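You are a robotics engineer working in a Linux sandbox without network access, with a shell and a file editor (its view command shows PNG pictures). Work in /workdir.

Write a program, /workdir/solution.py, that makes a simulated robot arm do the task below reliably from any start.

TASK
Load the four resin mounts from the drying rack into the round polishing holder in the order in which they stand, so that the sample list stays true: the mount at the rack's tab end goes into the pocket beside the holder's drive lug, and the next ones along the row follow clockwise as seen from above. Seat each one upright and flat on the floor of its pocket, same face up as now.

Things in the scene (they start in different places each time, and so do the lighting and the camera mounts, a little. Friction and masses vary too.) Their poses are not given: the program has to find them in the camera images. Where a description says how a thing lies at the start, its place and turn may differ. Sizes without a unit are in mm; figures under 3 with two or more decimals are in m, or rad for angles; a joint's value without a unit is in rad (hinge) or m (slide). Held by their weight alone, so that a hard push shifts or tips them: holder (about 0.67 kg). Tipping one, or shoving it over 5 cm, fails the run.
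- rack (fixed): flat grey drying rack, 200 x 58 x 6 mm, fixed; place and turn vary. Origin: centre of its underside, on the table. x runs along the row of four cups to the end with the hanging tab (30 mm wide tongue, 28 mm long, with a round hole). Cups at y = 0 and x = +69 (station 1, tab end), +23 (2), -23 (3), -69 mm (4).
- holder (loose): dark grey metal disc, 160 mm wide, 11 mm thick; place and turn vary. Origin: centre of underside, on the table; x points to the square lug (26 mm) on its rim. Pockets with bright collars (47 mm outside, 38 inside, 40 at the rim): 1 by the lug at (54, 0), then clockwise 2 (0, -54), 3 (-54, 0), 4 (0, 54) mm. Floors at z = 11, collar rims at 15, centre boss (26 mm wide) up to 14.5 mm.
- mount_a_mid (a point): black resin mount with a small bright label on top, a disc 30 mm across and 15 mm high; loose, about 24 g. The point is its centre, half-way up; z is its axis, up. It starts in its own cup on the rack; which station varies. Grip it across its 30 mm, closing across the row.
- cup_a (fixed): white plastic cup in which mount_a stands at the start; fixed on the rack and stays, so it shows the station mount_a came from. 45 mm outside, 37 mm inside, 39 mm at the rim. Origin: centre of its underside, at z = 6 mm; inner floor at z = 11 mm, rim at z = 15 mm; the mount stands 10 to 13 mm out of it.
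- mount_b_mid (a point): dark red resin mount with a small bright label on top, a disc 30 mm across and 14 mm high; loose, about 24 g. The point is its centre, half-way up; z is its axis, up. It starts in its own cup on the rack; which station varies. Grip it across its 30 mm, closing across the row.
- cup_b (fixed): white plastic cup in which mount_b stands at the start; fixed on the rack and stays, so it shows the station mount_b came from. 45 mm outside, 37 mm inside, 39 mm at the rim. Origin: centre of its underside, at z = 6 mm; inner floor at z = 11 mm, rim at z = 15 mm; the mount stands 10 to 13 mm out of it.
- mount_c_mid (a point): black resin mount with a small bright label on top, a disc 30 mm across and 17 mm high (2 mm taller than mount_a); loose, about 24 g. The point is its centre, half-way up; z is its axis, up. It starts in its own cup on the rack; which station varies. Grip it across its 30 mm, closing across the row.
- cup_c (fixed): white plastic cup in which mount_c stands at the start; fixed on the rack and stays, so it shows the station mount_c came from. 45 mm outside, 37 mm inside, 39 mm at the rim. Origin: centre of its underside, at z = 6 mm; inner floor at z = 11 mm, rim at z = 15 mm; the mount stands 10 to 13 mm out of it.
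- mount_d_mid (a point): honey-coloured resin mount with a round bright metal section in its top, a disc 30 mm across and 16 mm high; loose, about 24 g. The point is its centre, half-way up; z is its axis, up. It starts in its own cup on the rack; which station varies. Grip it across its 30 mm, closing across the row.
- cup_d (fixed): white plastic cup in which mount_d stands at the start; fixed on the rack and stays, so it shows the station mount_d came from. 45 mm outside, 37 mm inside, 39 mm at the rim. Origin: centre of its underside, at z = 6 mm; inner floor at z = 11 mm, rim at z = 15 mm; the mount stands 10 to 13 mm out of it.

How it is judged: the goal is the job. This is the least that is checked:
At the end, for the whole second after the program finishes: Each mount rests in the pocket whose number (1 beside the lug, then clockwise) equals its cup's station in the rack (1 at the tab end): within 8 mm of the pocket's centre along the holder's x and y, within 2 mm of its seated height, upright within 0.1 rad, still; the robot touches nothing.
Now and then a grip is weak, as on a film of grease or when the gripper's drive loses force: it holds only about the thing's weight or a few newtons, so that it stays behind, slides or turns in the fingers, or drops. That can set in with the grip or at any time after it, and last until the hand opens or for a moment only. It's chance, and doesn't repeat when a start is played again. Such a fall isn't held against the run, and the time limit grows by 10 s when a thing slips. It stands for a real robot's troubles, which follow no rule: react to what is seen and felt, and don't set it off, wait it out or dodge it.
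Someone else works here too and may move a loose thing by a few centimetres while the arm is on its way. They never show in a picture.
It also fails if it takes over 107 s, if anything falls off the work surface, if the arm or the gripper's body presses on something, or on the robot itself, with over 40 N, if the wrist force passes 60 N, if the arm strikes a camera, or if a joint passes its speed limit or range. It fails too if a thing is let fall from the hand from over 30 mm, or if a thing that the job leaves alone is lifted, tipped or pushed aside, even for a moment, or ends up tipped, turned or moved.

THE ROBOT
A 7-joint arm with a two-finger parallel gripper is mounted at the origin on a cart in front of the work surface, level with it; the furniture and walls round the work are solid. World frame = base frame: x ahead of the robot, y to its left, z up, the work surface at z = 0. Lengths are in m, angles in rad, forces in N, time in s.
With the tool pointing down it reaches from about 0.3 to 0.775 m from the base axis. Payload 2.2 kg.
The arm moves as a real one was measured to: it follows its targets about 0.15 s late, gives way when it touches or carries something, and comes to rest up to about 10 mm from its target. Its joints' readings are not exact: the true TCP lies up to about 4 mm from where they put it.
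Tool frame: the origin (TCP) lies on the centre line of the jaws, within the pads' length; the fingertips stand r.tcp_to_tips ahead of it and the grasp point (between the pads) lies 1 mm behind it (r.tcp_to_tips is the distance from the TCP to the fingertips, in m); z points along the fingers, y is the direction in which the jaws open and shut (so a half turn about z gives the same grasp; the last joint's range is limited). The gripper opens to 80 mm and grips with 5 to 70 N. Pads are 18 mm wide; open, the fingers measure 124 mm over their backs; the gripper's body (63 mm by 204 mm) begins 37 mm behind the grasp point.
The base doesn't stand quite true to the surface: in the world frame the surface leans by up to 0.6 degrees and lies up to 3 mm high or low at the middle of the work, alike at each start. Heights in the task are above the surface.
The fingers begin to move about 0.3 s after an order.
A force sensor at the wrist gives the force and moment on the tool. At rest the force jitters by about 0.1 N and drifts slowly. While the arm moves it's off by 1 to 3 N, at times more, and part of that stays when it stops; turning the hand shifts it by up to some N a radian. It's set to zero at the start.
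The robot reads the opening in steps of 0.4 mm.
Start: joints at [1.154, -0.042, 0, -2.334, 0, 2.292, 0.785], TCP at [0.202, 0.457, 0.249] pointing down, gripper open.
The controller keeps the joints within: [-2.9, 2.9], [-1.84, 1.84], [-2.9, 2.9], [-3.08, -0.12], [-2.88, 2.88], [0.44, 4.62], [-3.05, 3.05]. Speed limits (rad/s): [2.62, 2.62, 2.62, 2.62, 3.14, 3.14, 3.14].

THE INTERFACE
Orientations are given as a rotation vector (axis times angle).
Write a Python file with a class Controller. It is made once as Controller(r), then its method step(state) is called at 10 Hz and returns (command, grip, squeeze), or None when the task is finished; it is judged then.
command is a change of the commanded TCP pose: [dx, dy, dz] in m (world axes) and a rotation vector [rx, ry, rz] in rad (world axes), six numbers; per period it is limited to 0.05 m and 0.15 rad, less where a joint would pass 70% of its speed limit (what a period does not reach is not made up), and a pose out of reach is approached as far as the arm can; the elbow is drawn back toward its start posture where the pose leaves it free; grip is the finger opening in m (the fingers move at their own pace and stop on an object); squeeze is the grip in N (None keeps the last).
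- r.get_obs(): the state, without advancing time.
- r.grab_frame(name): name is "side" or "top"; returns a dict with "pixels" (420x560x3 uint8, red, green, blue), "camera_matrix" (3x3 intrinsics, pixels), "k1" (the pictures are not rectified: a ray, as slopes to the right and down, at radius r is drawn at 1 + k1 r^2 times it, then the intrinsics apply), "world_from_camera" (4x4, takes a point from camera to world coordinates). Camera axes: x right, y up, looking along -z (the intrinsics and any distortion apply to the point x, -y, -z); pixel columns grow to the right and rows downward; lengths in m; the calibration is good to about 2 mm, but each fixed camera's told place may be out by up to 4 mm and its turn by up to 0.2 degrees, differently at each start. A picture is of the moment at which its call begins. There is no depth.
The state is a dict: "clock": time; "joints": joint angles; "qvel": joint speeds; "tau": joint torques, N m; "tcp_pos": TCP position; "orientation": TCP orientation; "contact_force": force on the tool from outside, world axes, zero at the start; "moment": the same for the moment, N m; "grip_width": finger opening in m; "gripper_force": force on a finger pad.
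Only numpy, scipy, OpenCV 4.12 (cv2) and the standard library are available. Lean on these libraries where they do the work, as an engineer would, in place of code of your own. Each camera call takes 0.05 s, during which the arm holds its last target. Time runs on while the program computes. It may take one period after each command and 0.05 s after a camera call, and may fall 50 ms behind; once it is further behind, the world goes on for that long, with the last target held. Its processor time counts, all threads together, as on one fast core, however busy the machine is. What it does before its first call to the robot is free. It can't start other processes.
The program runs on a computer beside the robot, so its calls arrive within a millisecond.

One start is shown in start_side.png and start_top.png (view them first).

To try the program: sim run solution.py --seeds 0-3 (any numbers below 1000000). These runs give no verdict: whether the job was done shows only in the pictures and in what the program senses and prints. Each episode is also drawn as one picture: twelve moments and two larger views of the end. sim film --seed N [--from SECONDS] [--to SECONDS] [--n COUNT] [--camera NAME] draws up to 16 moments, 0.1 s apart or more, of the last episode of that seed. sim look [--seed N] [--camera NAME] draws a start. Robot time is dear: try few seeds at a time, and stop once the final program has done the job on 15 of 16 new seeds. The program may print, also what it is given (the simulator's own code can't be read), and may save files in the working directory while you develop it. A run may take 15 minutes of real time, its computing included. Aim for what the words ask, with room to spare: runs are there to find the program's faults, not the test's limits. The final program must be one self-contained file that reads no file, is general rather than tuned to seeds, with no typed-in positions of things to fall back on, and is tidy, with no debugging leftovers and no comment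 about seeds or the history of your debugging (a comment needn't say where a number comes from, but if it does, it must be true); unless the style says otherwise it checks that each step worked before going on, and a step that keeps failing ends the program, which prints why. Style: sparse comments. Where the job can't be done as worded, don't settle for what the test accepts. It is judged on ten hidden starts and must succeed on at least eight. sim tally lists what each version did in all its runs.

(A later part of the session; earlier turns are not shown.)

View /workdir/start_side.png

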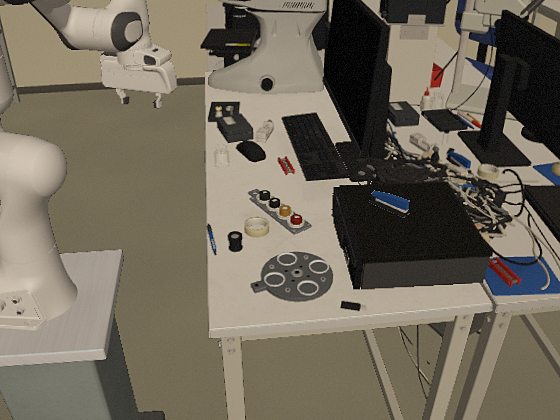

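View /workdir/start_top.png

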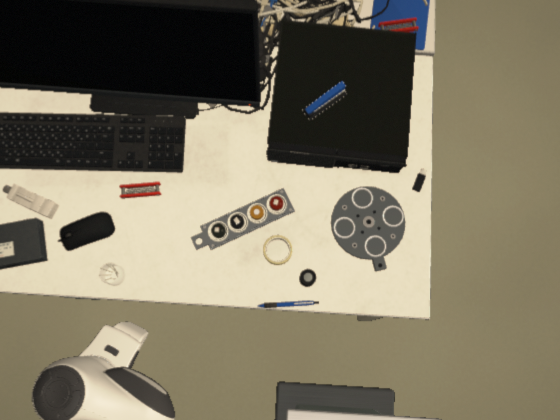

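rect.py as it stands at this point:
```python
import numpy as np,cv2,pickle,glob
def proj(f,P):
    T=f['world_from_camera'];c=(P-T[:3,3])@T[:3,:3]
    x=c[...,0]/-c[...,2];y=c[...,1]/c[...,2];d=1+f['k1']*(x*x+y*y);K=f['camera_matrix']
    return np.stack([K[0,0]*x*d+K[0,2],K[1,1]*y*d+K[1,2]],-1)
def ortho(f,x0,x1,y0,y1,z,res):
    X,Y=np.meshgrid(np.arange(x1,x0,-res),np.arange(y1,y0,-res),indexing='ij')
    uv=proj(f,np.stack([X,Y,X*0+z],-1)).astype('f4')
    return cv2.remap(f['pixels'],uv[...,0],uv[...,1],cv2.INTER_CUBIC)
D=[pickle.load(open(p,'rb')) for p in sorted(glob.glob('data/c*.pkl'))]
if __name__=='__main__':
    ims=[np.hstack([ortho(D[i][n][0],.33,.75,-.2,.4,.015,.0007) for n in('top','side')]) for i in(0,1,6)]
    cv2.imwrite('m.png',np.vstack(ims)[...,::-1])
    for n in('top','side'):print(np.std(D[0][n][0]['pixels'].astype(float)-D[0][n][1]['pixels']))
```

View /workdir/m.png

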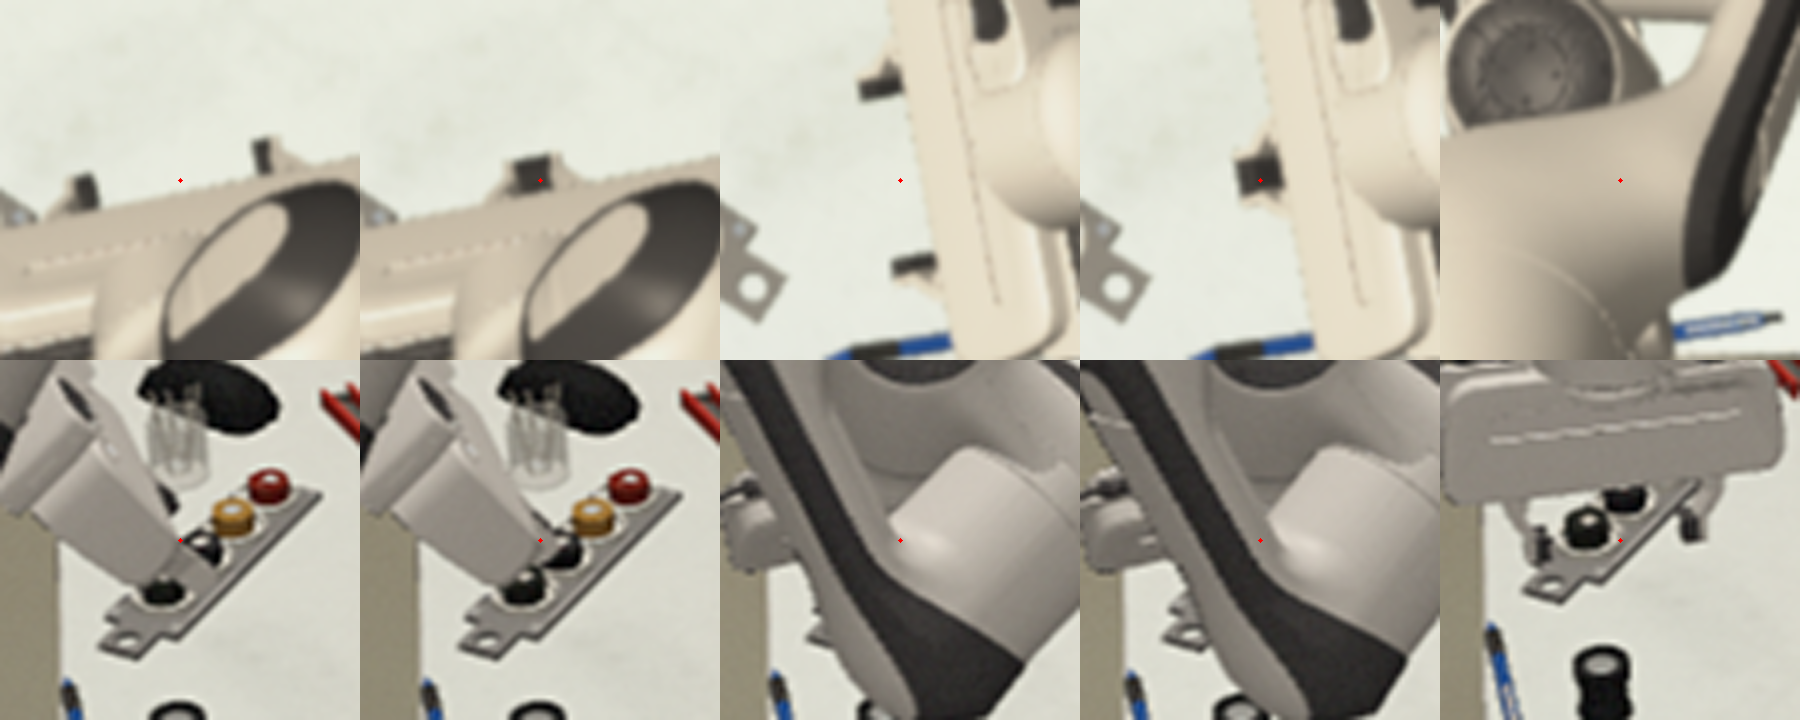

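```bash
cd /workdir; for s in $(seq 10 39); do sim look --seed $s --camera top >/dev/null; done; python3 -c "
import cv2,numpy as np
from rect import *
im=[cv2.imread(f'pics/look_{i}.png')[110:320,80:450] for i in range(10,40)]
cv2.imwrite('m.png',np.vstack([np.hstack(im[i:i+5]) for i in range(0,30,5)]))
a=np.mean([f['pixels'] for f in D[0]['side']],0).astype('u1')
cv2.imwrite('m2.png',cv2.resize(a[110:340,180:420,::-1],None,fx=5,fy=5,interpolation=cv2.INTER_CUBIC))"
```

View /workdir/m.png

View /workdir/m2.png

```text
[ WARN:0@0.635] global loadsave.cpp:275 findDecoder imread_('pics/look_37.png'): can't open/read file: check file path/integrity
Traceback (most recent call last):
  File "<string>", line 4, in <module>
    im=[cv2.imread(f'pics/look_{i}.png')[110:320,80:450] for i in range(10,40)]
        ~~~~~~~~~~~~~~~~~~~~~~~~~~~~~~~~^^^^^^^^^^^^^^^^
TypeError: 'NoneType' object is not subscriptable
```

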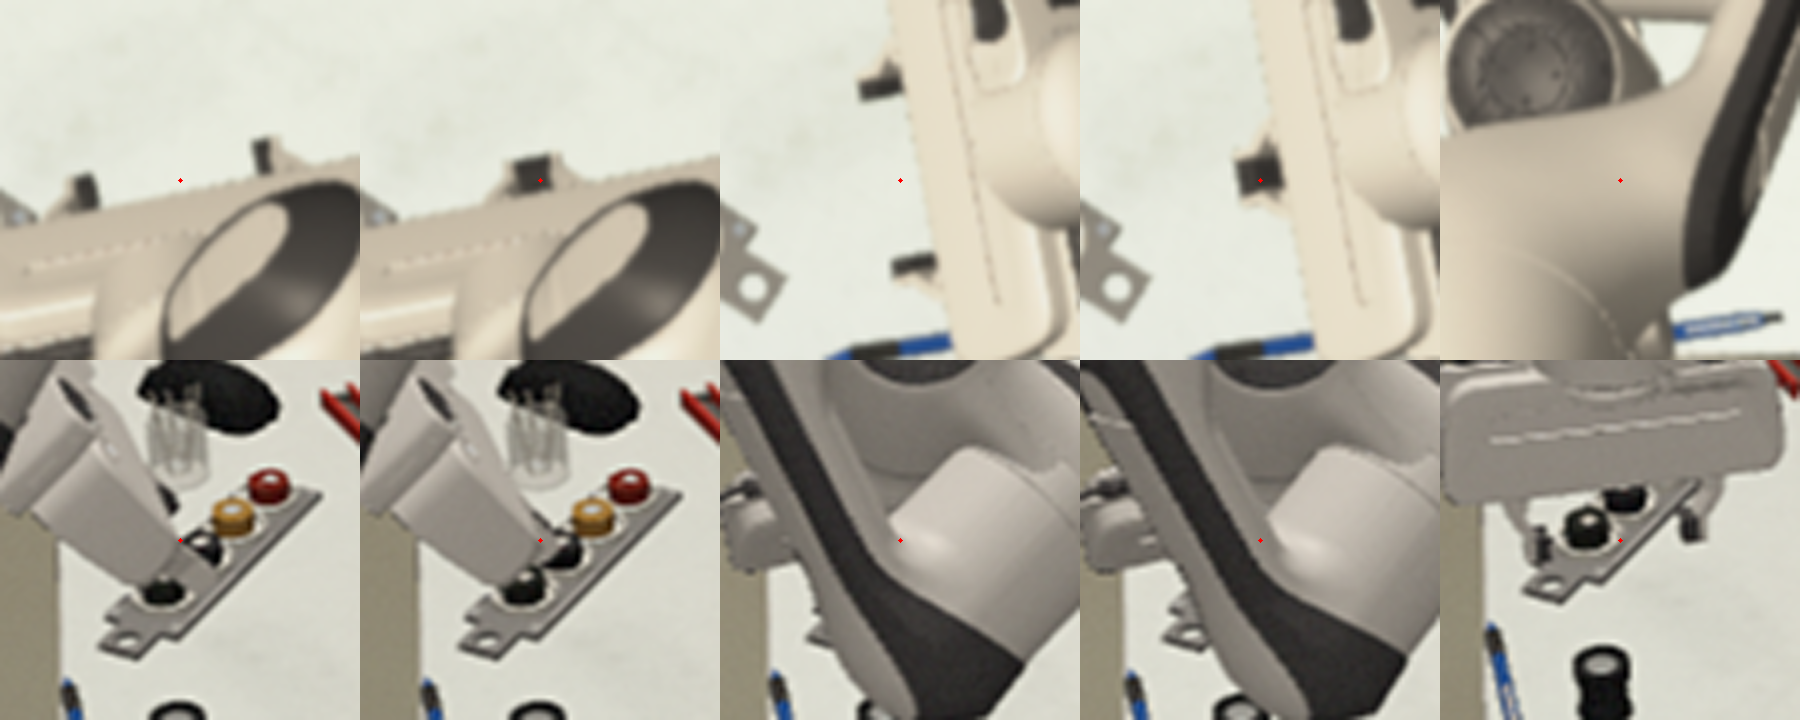

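```text
The path /workdir/m2.png does not exist. Please provide a valid path.
```

```bash
cd /workdir; ls pics | tr '\n' ' '; python3 -c "
import cv2,numpy as np
from rect import *
im=[cv2.imread(f'pics/look_{i}.png')[110:320,80:450] for i in range(7,37)]
cv2.imwrite('m.png',np.vstack([np.hstack(im[i:i+5]) for i in range(0,30,5)]))
a=np.mean([f['pixels'] for f in D[0]['side']],0).astype('u1')
cv2.imwrite('m2.png',cv2.resize(a[110:340,180:420,::-1],None,fx=5,fy=5,interpolation=cv2.INTER_CUBIC))"
```

View /workdir/m.png

View /workdir/m2.png

```text
film_9_2.png look_1.png look_10.png look_11.png look_12.png look_13.png look_14.png look_15.png look_16.png look_17.png look_18.png look_19.png look_2.png look_20.png look_21.png look_22.png look_23.png look_24.png look_25.png look_26.png look_27.png look_28.png look_29.png look_3.png look_30.png look_31.png look_32.png look_33.png look_34.png look_35.png look_36.png look_4.png look_5.png look_6.png look_7.png look_8.png look_9.png
```

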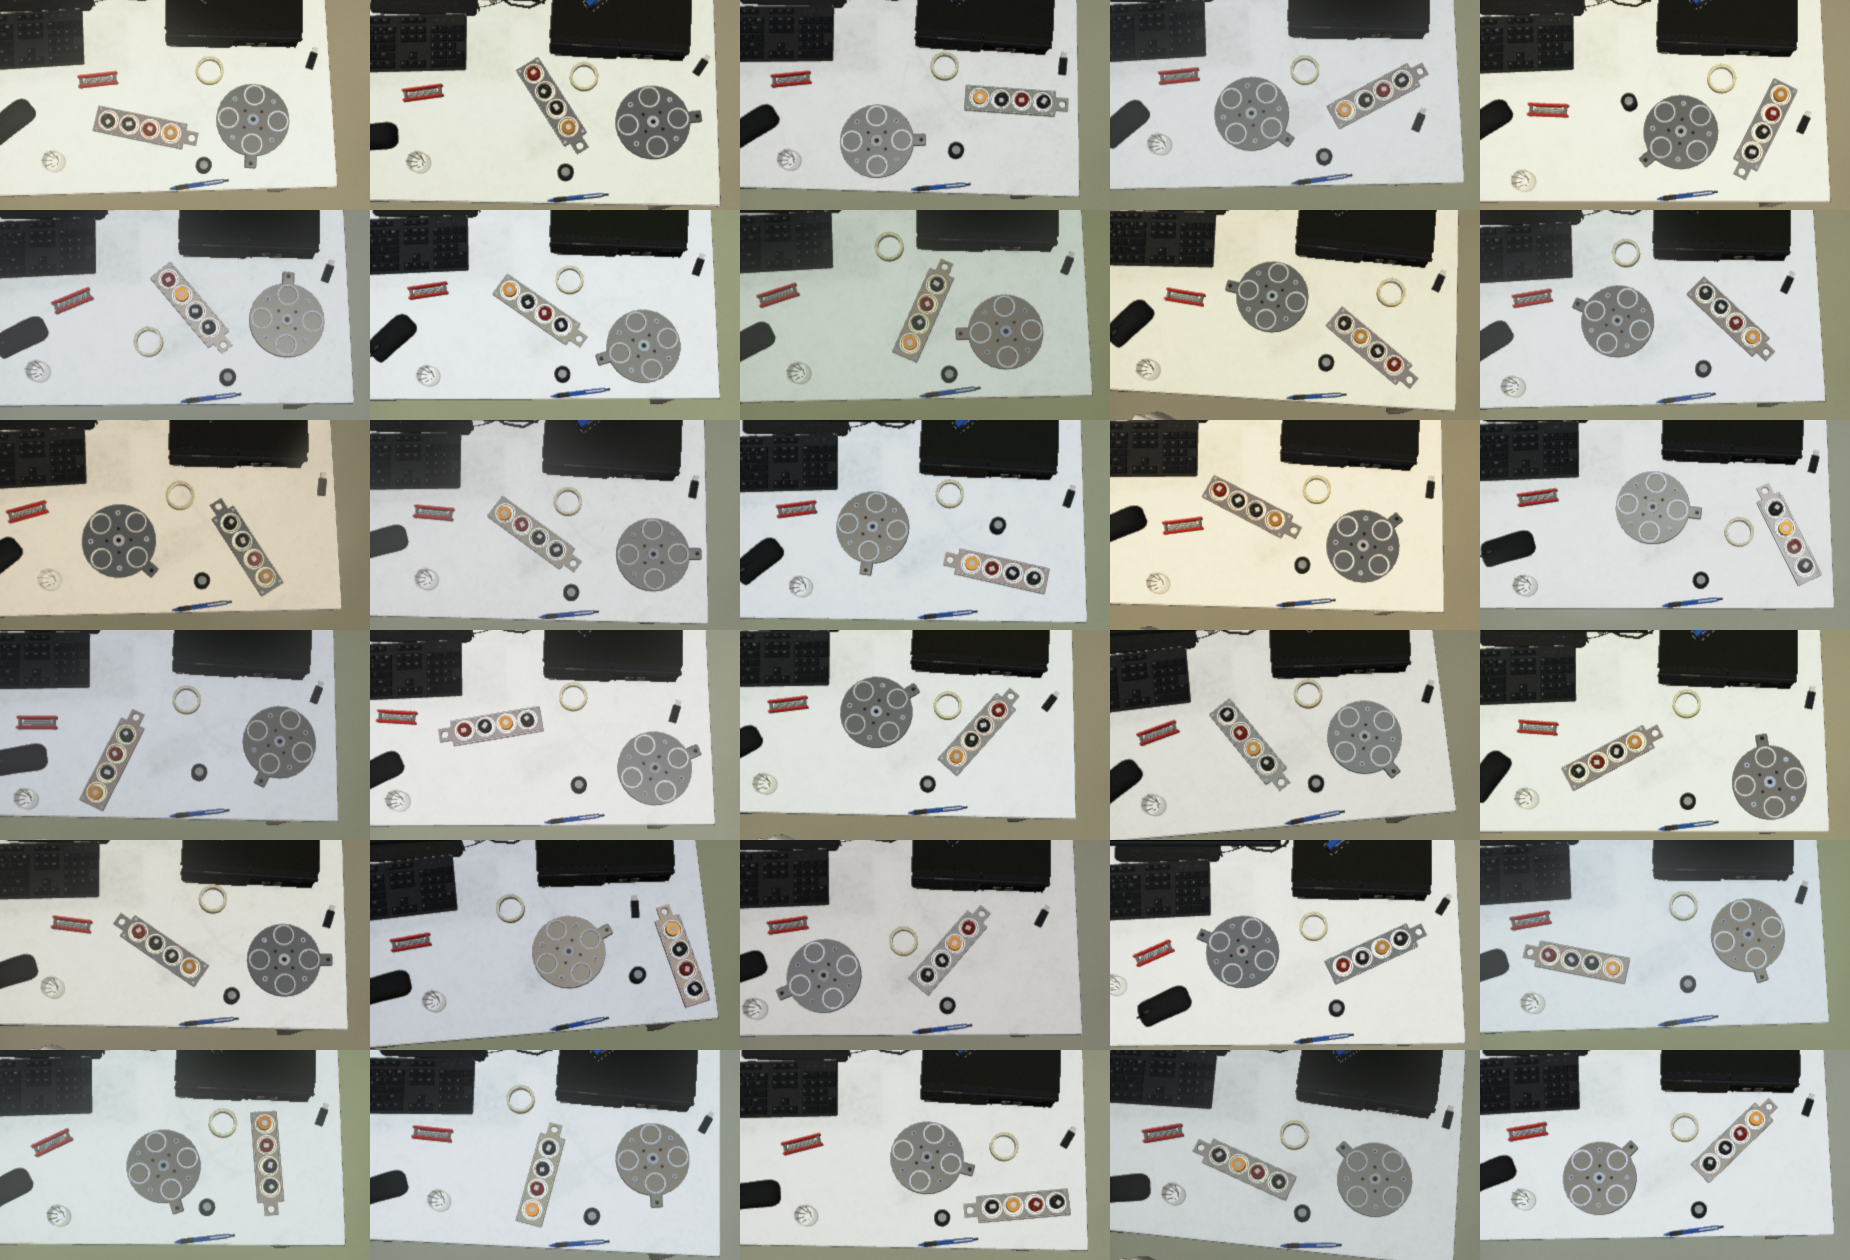

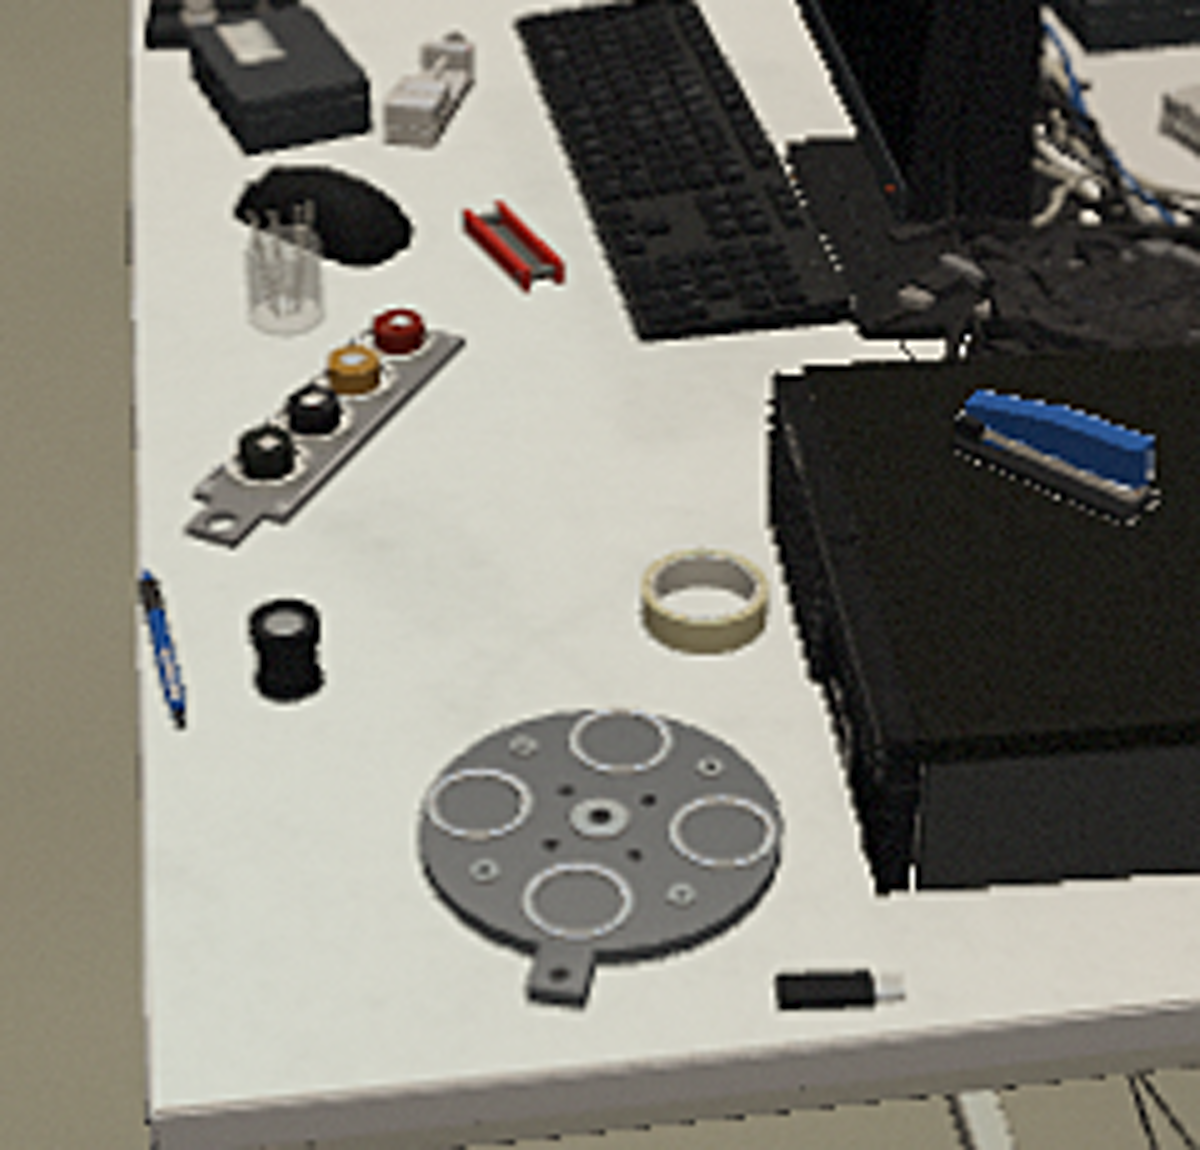

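```bash
cd /workdir; cat > part1.py <<'E'
"""Loads four resin mounts from the drying rack into the polishing holder, in rack order.

The top camera finds everything and is registered to the arm by a look at the fingertips;
heights are felt. The scene is surveyed again after every move, and whatever is not yet
seated is picked up from where it lies.
"""
from collections import deque
from dataclasses import dataclass
from itertools import product

import cv2
import numpy as np
from scipy import ndimage
from scipy.optimize import least_squares, linear_sum_assignment
from scipy.spatial import ConvexHull
from scipy.spatial.transform import Rotation
from scipy.special import expit

cv2.setNumThreads(1)

STATIONS = np.array([[.069, 0], [.023, 0], [-.023, 0], [-.069, 0]])
POCKETS = np.array([[.054, 0], [0, -.054], [-.054, 0], [0, .054]])
PLATE_Z, FLOOR_Z, RIM_Z = .006, .011, .015
MOUNT_R, MOUNT_H, HOLDER_R = .015, .0155, .080

CELL = .002
GRID = np.stack(np.meshgrid(np.arange(.28, .80, CELL), np.arange(-.36, .60, CELL),
                            indexing="ij"), -1)


class Failure(Exception):
    pass


def norm(v):
    return np.linalg.norm(v, axis=-1)


def unit(angle):
    return np.stack([np.cos(angle), np.sin(angle)], -1)


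def turn(points, angle):
    c, s = np.cos(angle), np.sin(angle)
    x, y = points[..., 0], points[..., 1]
    return np.stack([c * x - s * y, s * x + c * y], -1)


def to_world(pose, points):
    return pose[:2] + turn(np.asarray(points, float), pose[2])


def to_local(pose, points):
    return turn(points - pose[:2], -pose[2])


def at_height(xy, z):
    return np.concatenate([xy, np.full(xy.shape[:-1] + (1,), z)], -1)


def lookup(grid_map, xy):
    index = np.moveaxis((xy - GRID[0, 0]) / CELL, -1, 0)
    return ndimage.map_coordinates(grid_map, index.reshape(2, -1), order=1,
                                   mode="nearest").reshape(xy.shape[:-1])


def shifted(grid_map, offset):
    """The map's values at `offset` from each cell."""
    move = np.array([[1, 0, -offset[1] / CELL], [0, 1, -offset[0] / CELL]])
    return cv2.warpAffine(grid_map, move, grid_map.shape[1::-1], borderMode=cv2.BORDER_REPLICATE)


def ring_mean(grid_map, inner, outer):
    n = int(outer / CELL) + 1
    r = np.hypot(*np.mgrid[-n:n + 1, -n:n + 1]) * CELL
    kernel = np.clip(np.minimum(r - inner, outer - r) / CELL + .5, 0, 1)
    return cv2.filter2D(grid_map, -1, (kernel / kernel.sum()).astype(np.float32))


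def distance_to(mask):
    return CELL * cv2.distanceTransform((~mask).astype(np.uint8), cv2.DIST_L2, 5)


def patch(centre, radius, step):
    side = np.arange(-radius, radius + step / 2, step)
    points = np.stack(np.meshgrid(side, side), -1).reshape(-1, 2)
    return centre + points[norm(points) <= radius]


def box_distance(points, centre, half):
    return np.maximum(abs(points[..., 0] - centre[0]) - half[0],
                      abs(points[..., 1] - centre[1]) - half[1])


def holder_distance(local):
    return np.minimum(norm(local) - HOLDER_R, box_distance(local, (.091, 0), (.015, .013)))


def rack_distance(local):
    return np.minimum(box_distance(local, (0, 0), (.100, .029)),
                      box_distance(local, (.113, 0), (.015, .015)))


def hull_distance(corners, points):
    faces = ConvexHull(corners).equations
    return (points @ faces[:, :-1].T + faces[:, -1]).max(-1)


def inside(distance):
    """Coverage of a shape as the camera blurs it."""
    return expit(-distance / .0009)


def fit_layers(colours, layers, start, scale):
    """Fits the pose of a picture made of flat-coloured layers; returns pose, colours, misfit."""
    def solve(step):
        basis = np.stack([np.ones(len(colours)), *layers(start + step * scale)], 1)
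        gram = basis.T @ basis + 1e-6 * np.eye(basis.shape[1])
        paint = np.linalg.solve(gram, basis.T @ colours)
        return paint, (basis @ paint - colours).ravel()

    step = least_squares(lambda s: solve(s - 100)[1], np.full(len(start), 100.), loss="soft_l1",
                         f_scale=12, diff_step=5e-4, xtol=2e-4, ftol=1e-4, max_nfev=15).x - 100
    paint, error = solve(step)
    return start + step * scale, paint, np.sqrt(error.var() / colours.var(0).mean())


class View:
    def __init__(self, frames):
        frame = frames[0]
        self.pixels = np.mean([f["pixels"] for f in frames], 0, dtype=np.float32)
        self.matrix, self.k1 = np.asarray(frame["camera_matrix"]), frame["k1"]
        pose = np.asarray(frame["world_from_camera"])
        self.axes, self.eye = pose[:3, :3], pose[:3, 3]

    def project(self, points):
        c = (points - self.eye) @ self.axes
        ray = np.stack([-c[..., 0], c[..., 1]], -1) / c[..., 2:]
        ray *= 1 + self.k1 * np.minimum((ray ** 2).sum(-1, keepdims=True), 1)
        return (ray * np.diag(self.matrix)[:2] + self.matrix[:2, 2]).astype(np.float32)

    def sample(self, xy, z, image=None):
        image = self.pixels if image is None else image
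        uv = self.project(at_height(xy, z))
        out = cv2.remap(image, uv if uv.ndim == 3 else uv[None], None, cv2.INTER_LINEAR,
                        borderMode=cv2.BORDER_REPLICATE)
        return out if uv.ndim == 3 else out[0]

    def slide(self, xy, z_from, z_to):
        """Follows lines of sight from one height to another."""
        return xy + (self.eye[:2] - xy) * (z_to - z_from) / (self.eye[2] - z_from)

    def log_grey(self, xy, z):
        return np.log(self.sample(xy, z).mean(-1) + 10)


def outline_contrast(view, poses, dark, bright, z):
    """For each pose, how well pairs of points in the thing's frame look dark and bright."""
    def grey(points):
        return view.log_grey(poses[:, None, :2] + turn(points[None], poses[:, 2:]), z)
    return np.tanh((grey(bright) - grey(dark)) / .15).mean(1)


def find_rack(view):
    blue = np.log(view.sample(GRID, .018).min(-1) + 30)
    filled = ring_mean(blue, .017, .022) - ring_mean(blue, .008, .013)
    best = (-np.inf, None)
    for angle in np.arange(0, np.pi, .04):
        score = np.min([shifted(filled, s) for s in turn(STATIONS, angle)], 0)
        cell = np.unravel_index(score.argmax(), score.shape)
        if score[cell] > best[0]:
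            best = (score[cell], np.r_[GRID[cell], angle])
    if best[0] < .15:
        raise Failure("no rack with four mounts in sight")
    ends = np.array([best[1], best[1] + [0, 0, np.pi]])
    tab = [[x, y] for x in (.107, .114, .121) for y in (-.011, .011)]
    beside = [[x, y] for x in (.107, .114, .121) for y in (-.021, .021)]
    tab_score = outline_contrast(view, ends, np.array(tab), np.array(beside), PLATE_Z)
    if tab_score.max() < .3 or np.ptp(tab_score) < .2:
        raise Failure("cannot tell which end of the rack has the tab")
    pose = ends[tab_score.argmax()]

    xy = patch(pose[:2], .135, CELL)
    local = to_local(pose, xy)
    xy = xy[(abs(rack_distance(local)) < .005) & (norm(local[:, None] - STATIONS).min(1) > .027)]
    return fit_layers(view.sample(xy, PLATE_Z / 2),
                      lambda p: [inside(rack_distance(to_local(p, xy)))],
                      pose, np.array([.001, .001, .01]))[0]


def find_holder(view, near=None, hidden=()):
    """The holder's pose, or None. `hidden` lists corner sets of solids that block the view."""
    grey = view.log_grey(GRID, FLOOR_Z / 2)
    slope = [cv2.Sobel(cv2.GaussianBlur(grey, (0, 0), 1), -1, *d, scale=1 / 8)
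             for d in ((0, 1), (1, 0))]
    strength = np.hypot(*slope) + .03
    n = int(HOLDER_R / CELL) + 3
    offsets = np.mgrid[-n:n + 1, -n:n + 1] * CELL
    r = np.hypot(*offsets) + 1e-9
    rim = np.exp(-((r - HOLDER_R) / CELL) ** 2)
    score = sum(cv2.filter2D(s / strength, -1, (rim * o / r / rim.sum()).astype(np.float32))
                for s, o in zip(slope, offsets))
    if near is not None:
        score[norm(GRID - near[:2]) > .08] = 0
    if score.max() < .15:
        return None
    centre = GRID[np.unravel_index(score.argmax(), score.shape)]

    angles = np.arange(0, 2 * np.pi, .02) if near is None else near[2] + np.arange(-.7, .7, .02)
    poses = np.c_[np.tile(centre, (len(angles), 1)), angles]
    lug = [[x, y] for x in (.088, .094, .100) for y in (-.009, .009)] + [[.102, -.005], [.102, .005]]
    beside = [[x, y] for x in (.088, .094, .100) for y in (-.018, .018)] + [[.111, -.005], [.111, .005]]
    spokes = unit(np.arange(0, 2 * np.pi, np.pi / 12))
    floors, collars = ((POCKETS[:, None] + k * spokes).reshape(-1, 2) for k in (.0265, .0215))
    score = (outline_contrast(view, poses, np.array(lug), np.array(beside), FLOOR_Z / 2)
             + 2 * outline_contrast(view, poses, floors, collars, RIM_Z))
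    pose = poses[score.argmax()]

    xy = patch(centre, .115, CELL)
    local = to_local(pose, xy)
    to_pocket = norm(local[:, None] - POCKETS).min(1)
    outline = holder_distance(local)
    xy = xy[(outline < .008) & (to_pocket > .020) & ((outline > -.012) | (to_pocket < .029))]
    whole = len(xy)
    for corners in hidden:
        xy = xy[hull_distance(view.project(corners), view.project(at_height(xy, FLOOR_Z))) > 2]
    if len(xy) < whole / 4:
        return None
    foot, crest = view.slide(xy, FLOOR_Z, 0), view.slide(xy, FLOOR_Z, RIM_Z - .001)

    def layers(p):
        top = inside(holder_distance(to_local(p, xy)))
        wall = np.maximum(inside(holder_distance(to_local(p, foot))), top)
        collar = inside(abs(norm(crest[:, None] - to_world(p, POCKETS)).min(1) - .0215) - .002)
        return top, wall, collar

    pose, _, misfit = fit_layers(view.sample(xy, FLOOR_Z), layers, pose,
                                 np.array([.001, .001, .01]))
    return pose if misfit < .6 else None


def mount_colour(view, xy, floor):
    return np.median(view.sample(xy + .011 * unit(np.arange(0, 6.28, .3)), floor + MOUNT_H), 0)


def fit_mount(view, guess, floor, collar=None):
    """The centre of a mount standing at height `floor`, and whether its bright mark is up."""
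    top_z = floor + MOUNT_H
    for _ in range(2):
        xy = patch(guess, .021, .0012)
        foot, level = view.slide(xy, top_z, floor), view.slide(xy, top_z, RIM_Z - .001)
        mark = np.exp(-(norm(xy - guess) / .006) ** 2)
        fixed = [mark, *(mark * (xy - guess).T / .006)]
        ring = None if collar is None else inside(abs(norm(level - collar) - .0215) - .002)

        def layers(p):
            top = inside(norm(xy - p) - MOUNT_R)
            body = np.maximum(inside(norm(foot - p) - MOUNT_R), top)
            return [*fixed, top, body] + ([] if ring is None else [ring * (1 - body)])

        guess, paint, _ = fit_layers(view.sample(xy, top_z), layers, guess, np.array([.001, .001]))
    return guess, paint[1, 2] > 25


def mount_candidates(view, start_view, known):
    """Places that look like a mount, among `known` ones and those changed since the start."""
    image = view.sample(GRID, .020)
    changed = abs(image - start_view.sample(GRID, .020)).max(-1) > 20
    allowed = ring_mean(changed.astype(np.float32), 0, .013) > .4
    allowed |= norm(GRID[:, :, None] - known).min(-1) < .012
    red, _, blue = cv2.split(np.log(image + 20))
    score = np.max([ring_mean(f, .017, .020) - ring_mean(f, .008, .013)
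                    for f in (red, blue, blue - red)], 0) * allowed
    peaks = (score == ndimage.maximum_filter(score, 17)) & (score > .15)
    return GRID[peaks], score[peaks]


def find_fingers(view, tcp, rotation, width, tips):
    """How far the arm's readings lie from where the camera sees the fingertips, or None."""
    def outline(side, depths):
        corners = tcp + rotation.apply(list(product(
            (-.009, .009), side * (width / 2 + np.array([0, .008])), depths)))
        return view.slide(corners[:, :2], corners[:, 2:], tcp[2])

    pads = [outline(side, (tips - .03, tips)) for side in (-1, 1)]
    xy = patch(tcp[:2], width / 2 + .025, .001)
    ahead = (xy - tcp[:2]) @ rotation.apply([0, 0, 1])[:2]
    xy = xy[(ahead > -.001) & (ahead < .020)]
    colours = view.sample(xy, tcp[2])

    def layers(p):
        return [inside(np.minimum(*(hull_distance(pad, xy + p) for pad in pads)))]

    guesses = patch(np.zeros(2), .012, .003)
    match = [np.corrcoef(layers(g)[0] + 1e-9 * xy[:, 0], -colours.mean(1))[0, 1] for g in guesses]
    offset, _, misfit = fit_layers(colours, layers, guesses[np.argmax(match)],
                                   np.array([.001, .001]))
    return offset if misfit < .6 and norm(offset) < .016 else None


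def not_desk(view, around):
    """Pixels that differ from the bare desk, whose colour is taken from the places `around`."""
    image = cv2.GaussianBlur(view.pixels, (0, 0), .7)
    samples = view.sample(around, 0)
    brightness = samples.sum(1)
    ratio = np.log((image + 1) / np.median(samples[brightness >= np.median(brightness)], 0))
    grey = ratio.mean(-1)
    local = cv2.morphologyEx(cv2.GaussianBlur(grey, (0, 0), 1), cv2.MORPH_CLOSE, np.ones((9, 9)))
    return (grey < -.2) | (local - grey > .09) | (np.ptp(ratio, axis=-1) > .1)


class Surroundings:
    """Distance maps of the clutter, with heights bounded by its outlines in both cameras."""

    def __init__(self, top, side, rack, holder):
        around = np.r_[patch(rack[:2], .15, .01), patch(holder[:2], .15, .01)]
        masks = [cv2.morphologyEx(not_desk(v, around).astype(np.float32), cv2.MORPH_CLOSE,
                                  np.ones((5, 5))) for v in (top, side)]
        taken = top.sample(GRID, 0, masks[0]) > .5
        parts, _ = ndimage.label(~taken)
        bare = parts == np.bincount(parts[parts > 0]).argmax()
        hull = cv2.convexHull(cv2.findNonZero(bare.astype(np.uint8)))
        desk = cv2.fillConvexPoly(np.zeros(bare.shape, np.uint8), hull, 1) > 0
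        self.edge = distance_to(~desk)
        work = np.minimum(rack_distance(to_local(rack, GRID)),
                          holder_distance(to_local(holder, GRID))) < .009
        clutter = ~bare & (self.edge > .012) & ~work
        clutter = ndimage.binary_opening(clutter, np.ones((2, 2)))
        tall = clutter.copy()
        for z in np.arange(.012, .055, .008):
            tall &= (top.sample(GRID, z, masks[0]) > .2) & (side.sample(GRID, z, masks[1]) > .2)
        bulky = distance_to(distance_to(~clutter) > .035) < .055
        self.bare = distance_to(~bare)
        self.clutter = distance_to(clutter)
        self.tall = distance_to(tall)
        self.bulky = distance_to(bulky & clutter)

    def hand_cost(self, xy, yaw):
        """Penalty for the gripper's body coming near anything tall while the fingers are low."""
        body = np.array(list(product((-.031, -.015, 0, .015, .031), np.linspace(-.102, .102, 13))))
        points = xy[..., None, :] + turn(body, np.asarray(yaw)[..., None])
        tall = np.clip(1 - lookup(self.tall, points) / .018, 0, 1) ** 2
        bulky = np.clip(1 - lookup(self.bulky, points) / .025, 0, 1) ** 2
        return tall.max(-1) + tall.mean(-1) * 5 + 10 * bulky.max(-1) + 50 * bulky.mean(-1)
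E
cat > tv.py <<'E'
from part1 import *
import pickle,glob,time
np.set_printoptions(precision=1,suppress=True)
D=[pickle.load(open(p,'rb')) for p in sorted(glob.glob('data/c*.pkl'))]
ims=[]
for d in D:
    top,side=View(d['top']),View(d['side'])
    t=[time.process_time()]
    r=find_rack(top);t.append(time.process_time());h=find_holder(top);t.append(time.process_time());hs=find_holder(side,h);t.append(time.process_time())
    ms=[fit_mount(top,c,FLOOR_Z) for c in to_world(r,STATIONS)];t.append(time.process_time())
    S=Surroundings(top,side,r,h);t.append(time.process_time())
    c,s=mount_candidates(top,top,np.array([m[0] for m in ms]));t.append(time.process_time())
    print(r*1e3,h*1e3,(hs-h)*1e3,np.diff(t)*1e3,s*10);print('   ',[((to_local(r,m[0])-s)*1e3,bool(m[1])) for m,s in zip(ms,STATIONS)])
    im=top.sample(GRID,0).copy()
    im[S.clutter==0]=im[S.clutter==0]*.5+[0,120,0];im[S.tall==0]=[255,0,0];im[S.bulky==0,2]=255;im[S.edge==0]*=.4
    for p in [to_world(r,[.114,0]),to_world(h,[.093,0]),*to_world(h,POCKETS)]:
        i,j=np.round((p-GRID[0,0])/CELL).astype(int);im[i-1:i+2,j-1:j+2]=[0,0,255]
    ims.append(im[::-1,::-1].astype('u1'))
cv2.imwrite('m.png',np.vstack([np.hstack(ims[i:i+4]) for i in (0,4)])[...,::-1])
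L,F=pickle.load(open('ex1.pkl','rb'))
for k in('y80','y0','t80','t0'):
    f,st=F[k];t=time.time();print(k,find_fingers(View([f['top']]),st['tcp_pos'],Rotation.from_rotvec(st['orientation']),st['grip_width'],.008)*1e3,time.time()-t)
E
OMP_NUM_THREADS=1 python3 tv.py
```

View /workdir/m.png

```text
[ 463.1  368.  4119.3] [ 554.5    6.1 4386.8] [-1.8  5.5  5. ] [764.7 182.7 208.4 198.3 704.  265.7] [12.  12.1  8.  13.1]
    [(array([ 1.4, -0.6]), True), (array([-0.4,  0.4]), True), (array([0.1, 0.3]), True), (array([-0.5,  0.5]), True)]
[ 533.3   99.4 3217. ] [489.  353.2 329.4] [  5.8 -10.6  -0.5] [635.2 169.5 177.  126.4 426.3 234.1] [11.7 11.7  8.1 12.2]
    [(array([ 1.8, -2.3]), True), (array([ 1.6, -1.3]), True), (array([-0.4, -1.7]), True), (array([1. , 1.9]), True)]
[519.7 131.4 918.6] [ 491.4  372.2 5047.7] [ 2.6 -5.2  2.8] [791.5 173.9 174.2 151.3 484.3 230.8] [11.4 12.7  6.8 11.2]
    [(array([-1.2,  2. ]), True), (array([ 1.8, -1.5]), True), (array([-0.2, -0.9]), True), (array([-1.8, -0.1]), True)]
[ 509.3  355.5 3644.8] [ 532.1  114.4 2339.9] [-4.1  0.4  2.6] [780.3 159.4 187.9 114.7 441.6 229.2] [11.3 10.7 12.8  7.8]
    [(array([2.3, 2.9]), True), (array([ 0.2, -1.3]), True), (array([ 2.5, -0.2]), True), (array([ 1.1, -0.1]), True)]
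[ 525.7  206.1 4047.5] [ 512.6   -6.  5135.7] [ 3.5 -7.7  8.2] [728.1 173.6 160.  134.7 464.3 225.4] [ 8.5 12.3 13.5 12.7]
    [(array([ 0.7, -2.1]), True), (array([-1. ,  0.8]), True), (array([1., 0.]), True), (array([0.7, 1.1]), True)]
[ 518.9  125.4 5334.4] [ 579.2  320.6 4324.8] [-1.3  4.3 -1.4] [666.2 163.3 256.8 130.9 494.2 226.7] [12.9 13.   8.9 12. ]
    [(array([-0.6, -1.4]), True), (array([-1.2,  0.8]), True), (array([ 1.2, -2.7]), True), (array([-2.3,  0.5]), True)]
Traceback (most recent call last):
  File "/workdir/tv.py", line 9, in <module>
    r=find_rack(top);t.append(time.process_time());h=find_holder(top);t.append(time.process_time());hs=find_holder(side,h);t.append(time.process_time())
  File "/workdir/part1.py", line 180, in find_rack
    raise Failure("cannot tell which end of the rack has the tab")
part1.Failure: cannot tell which end of the rack has the tab
```

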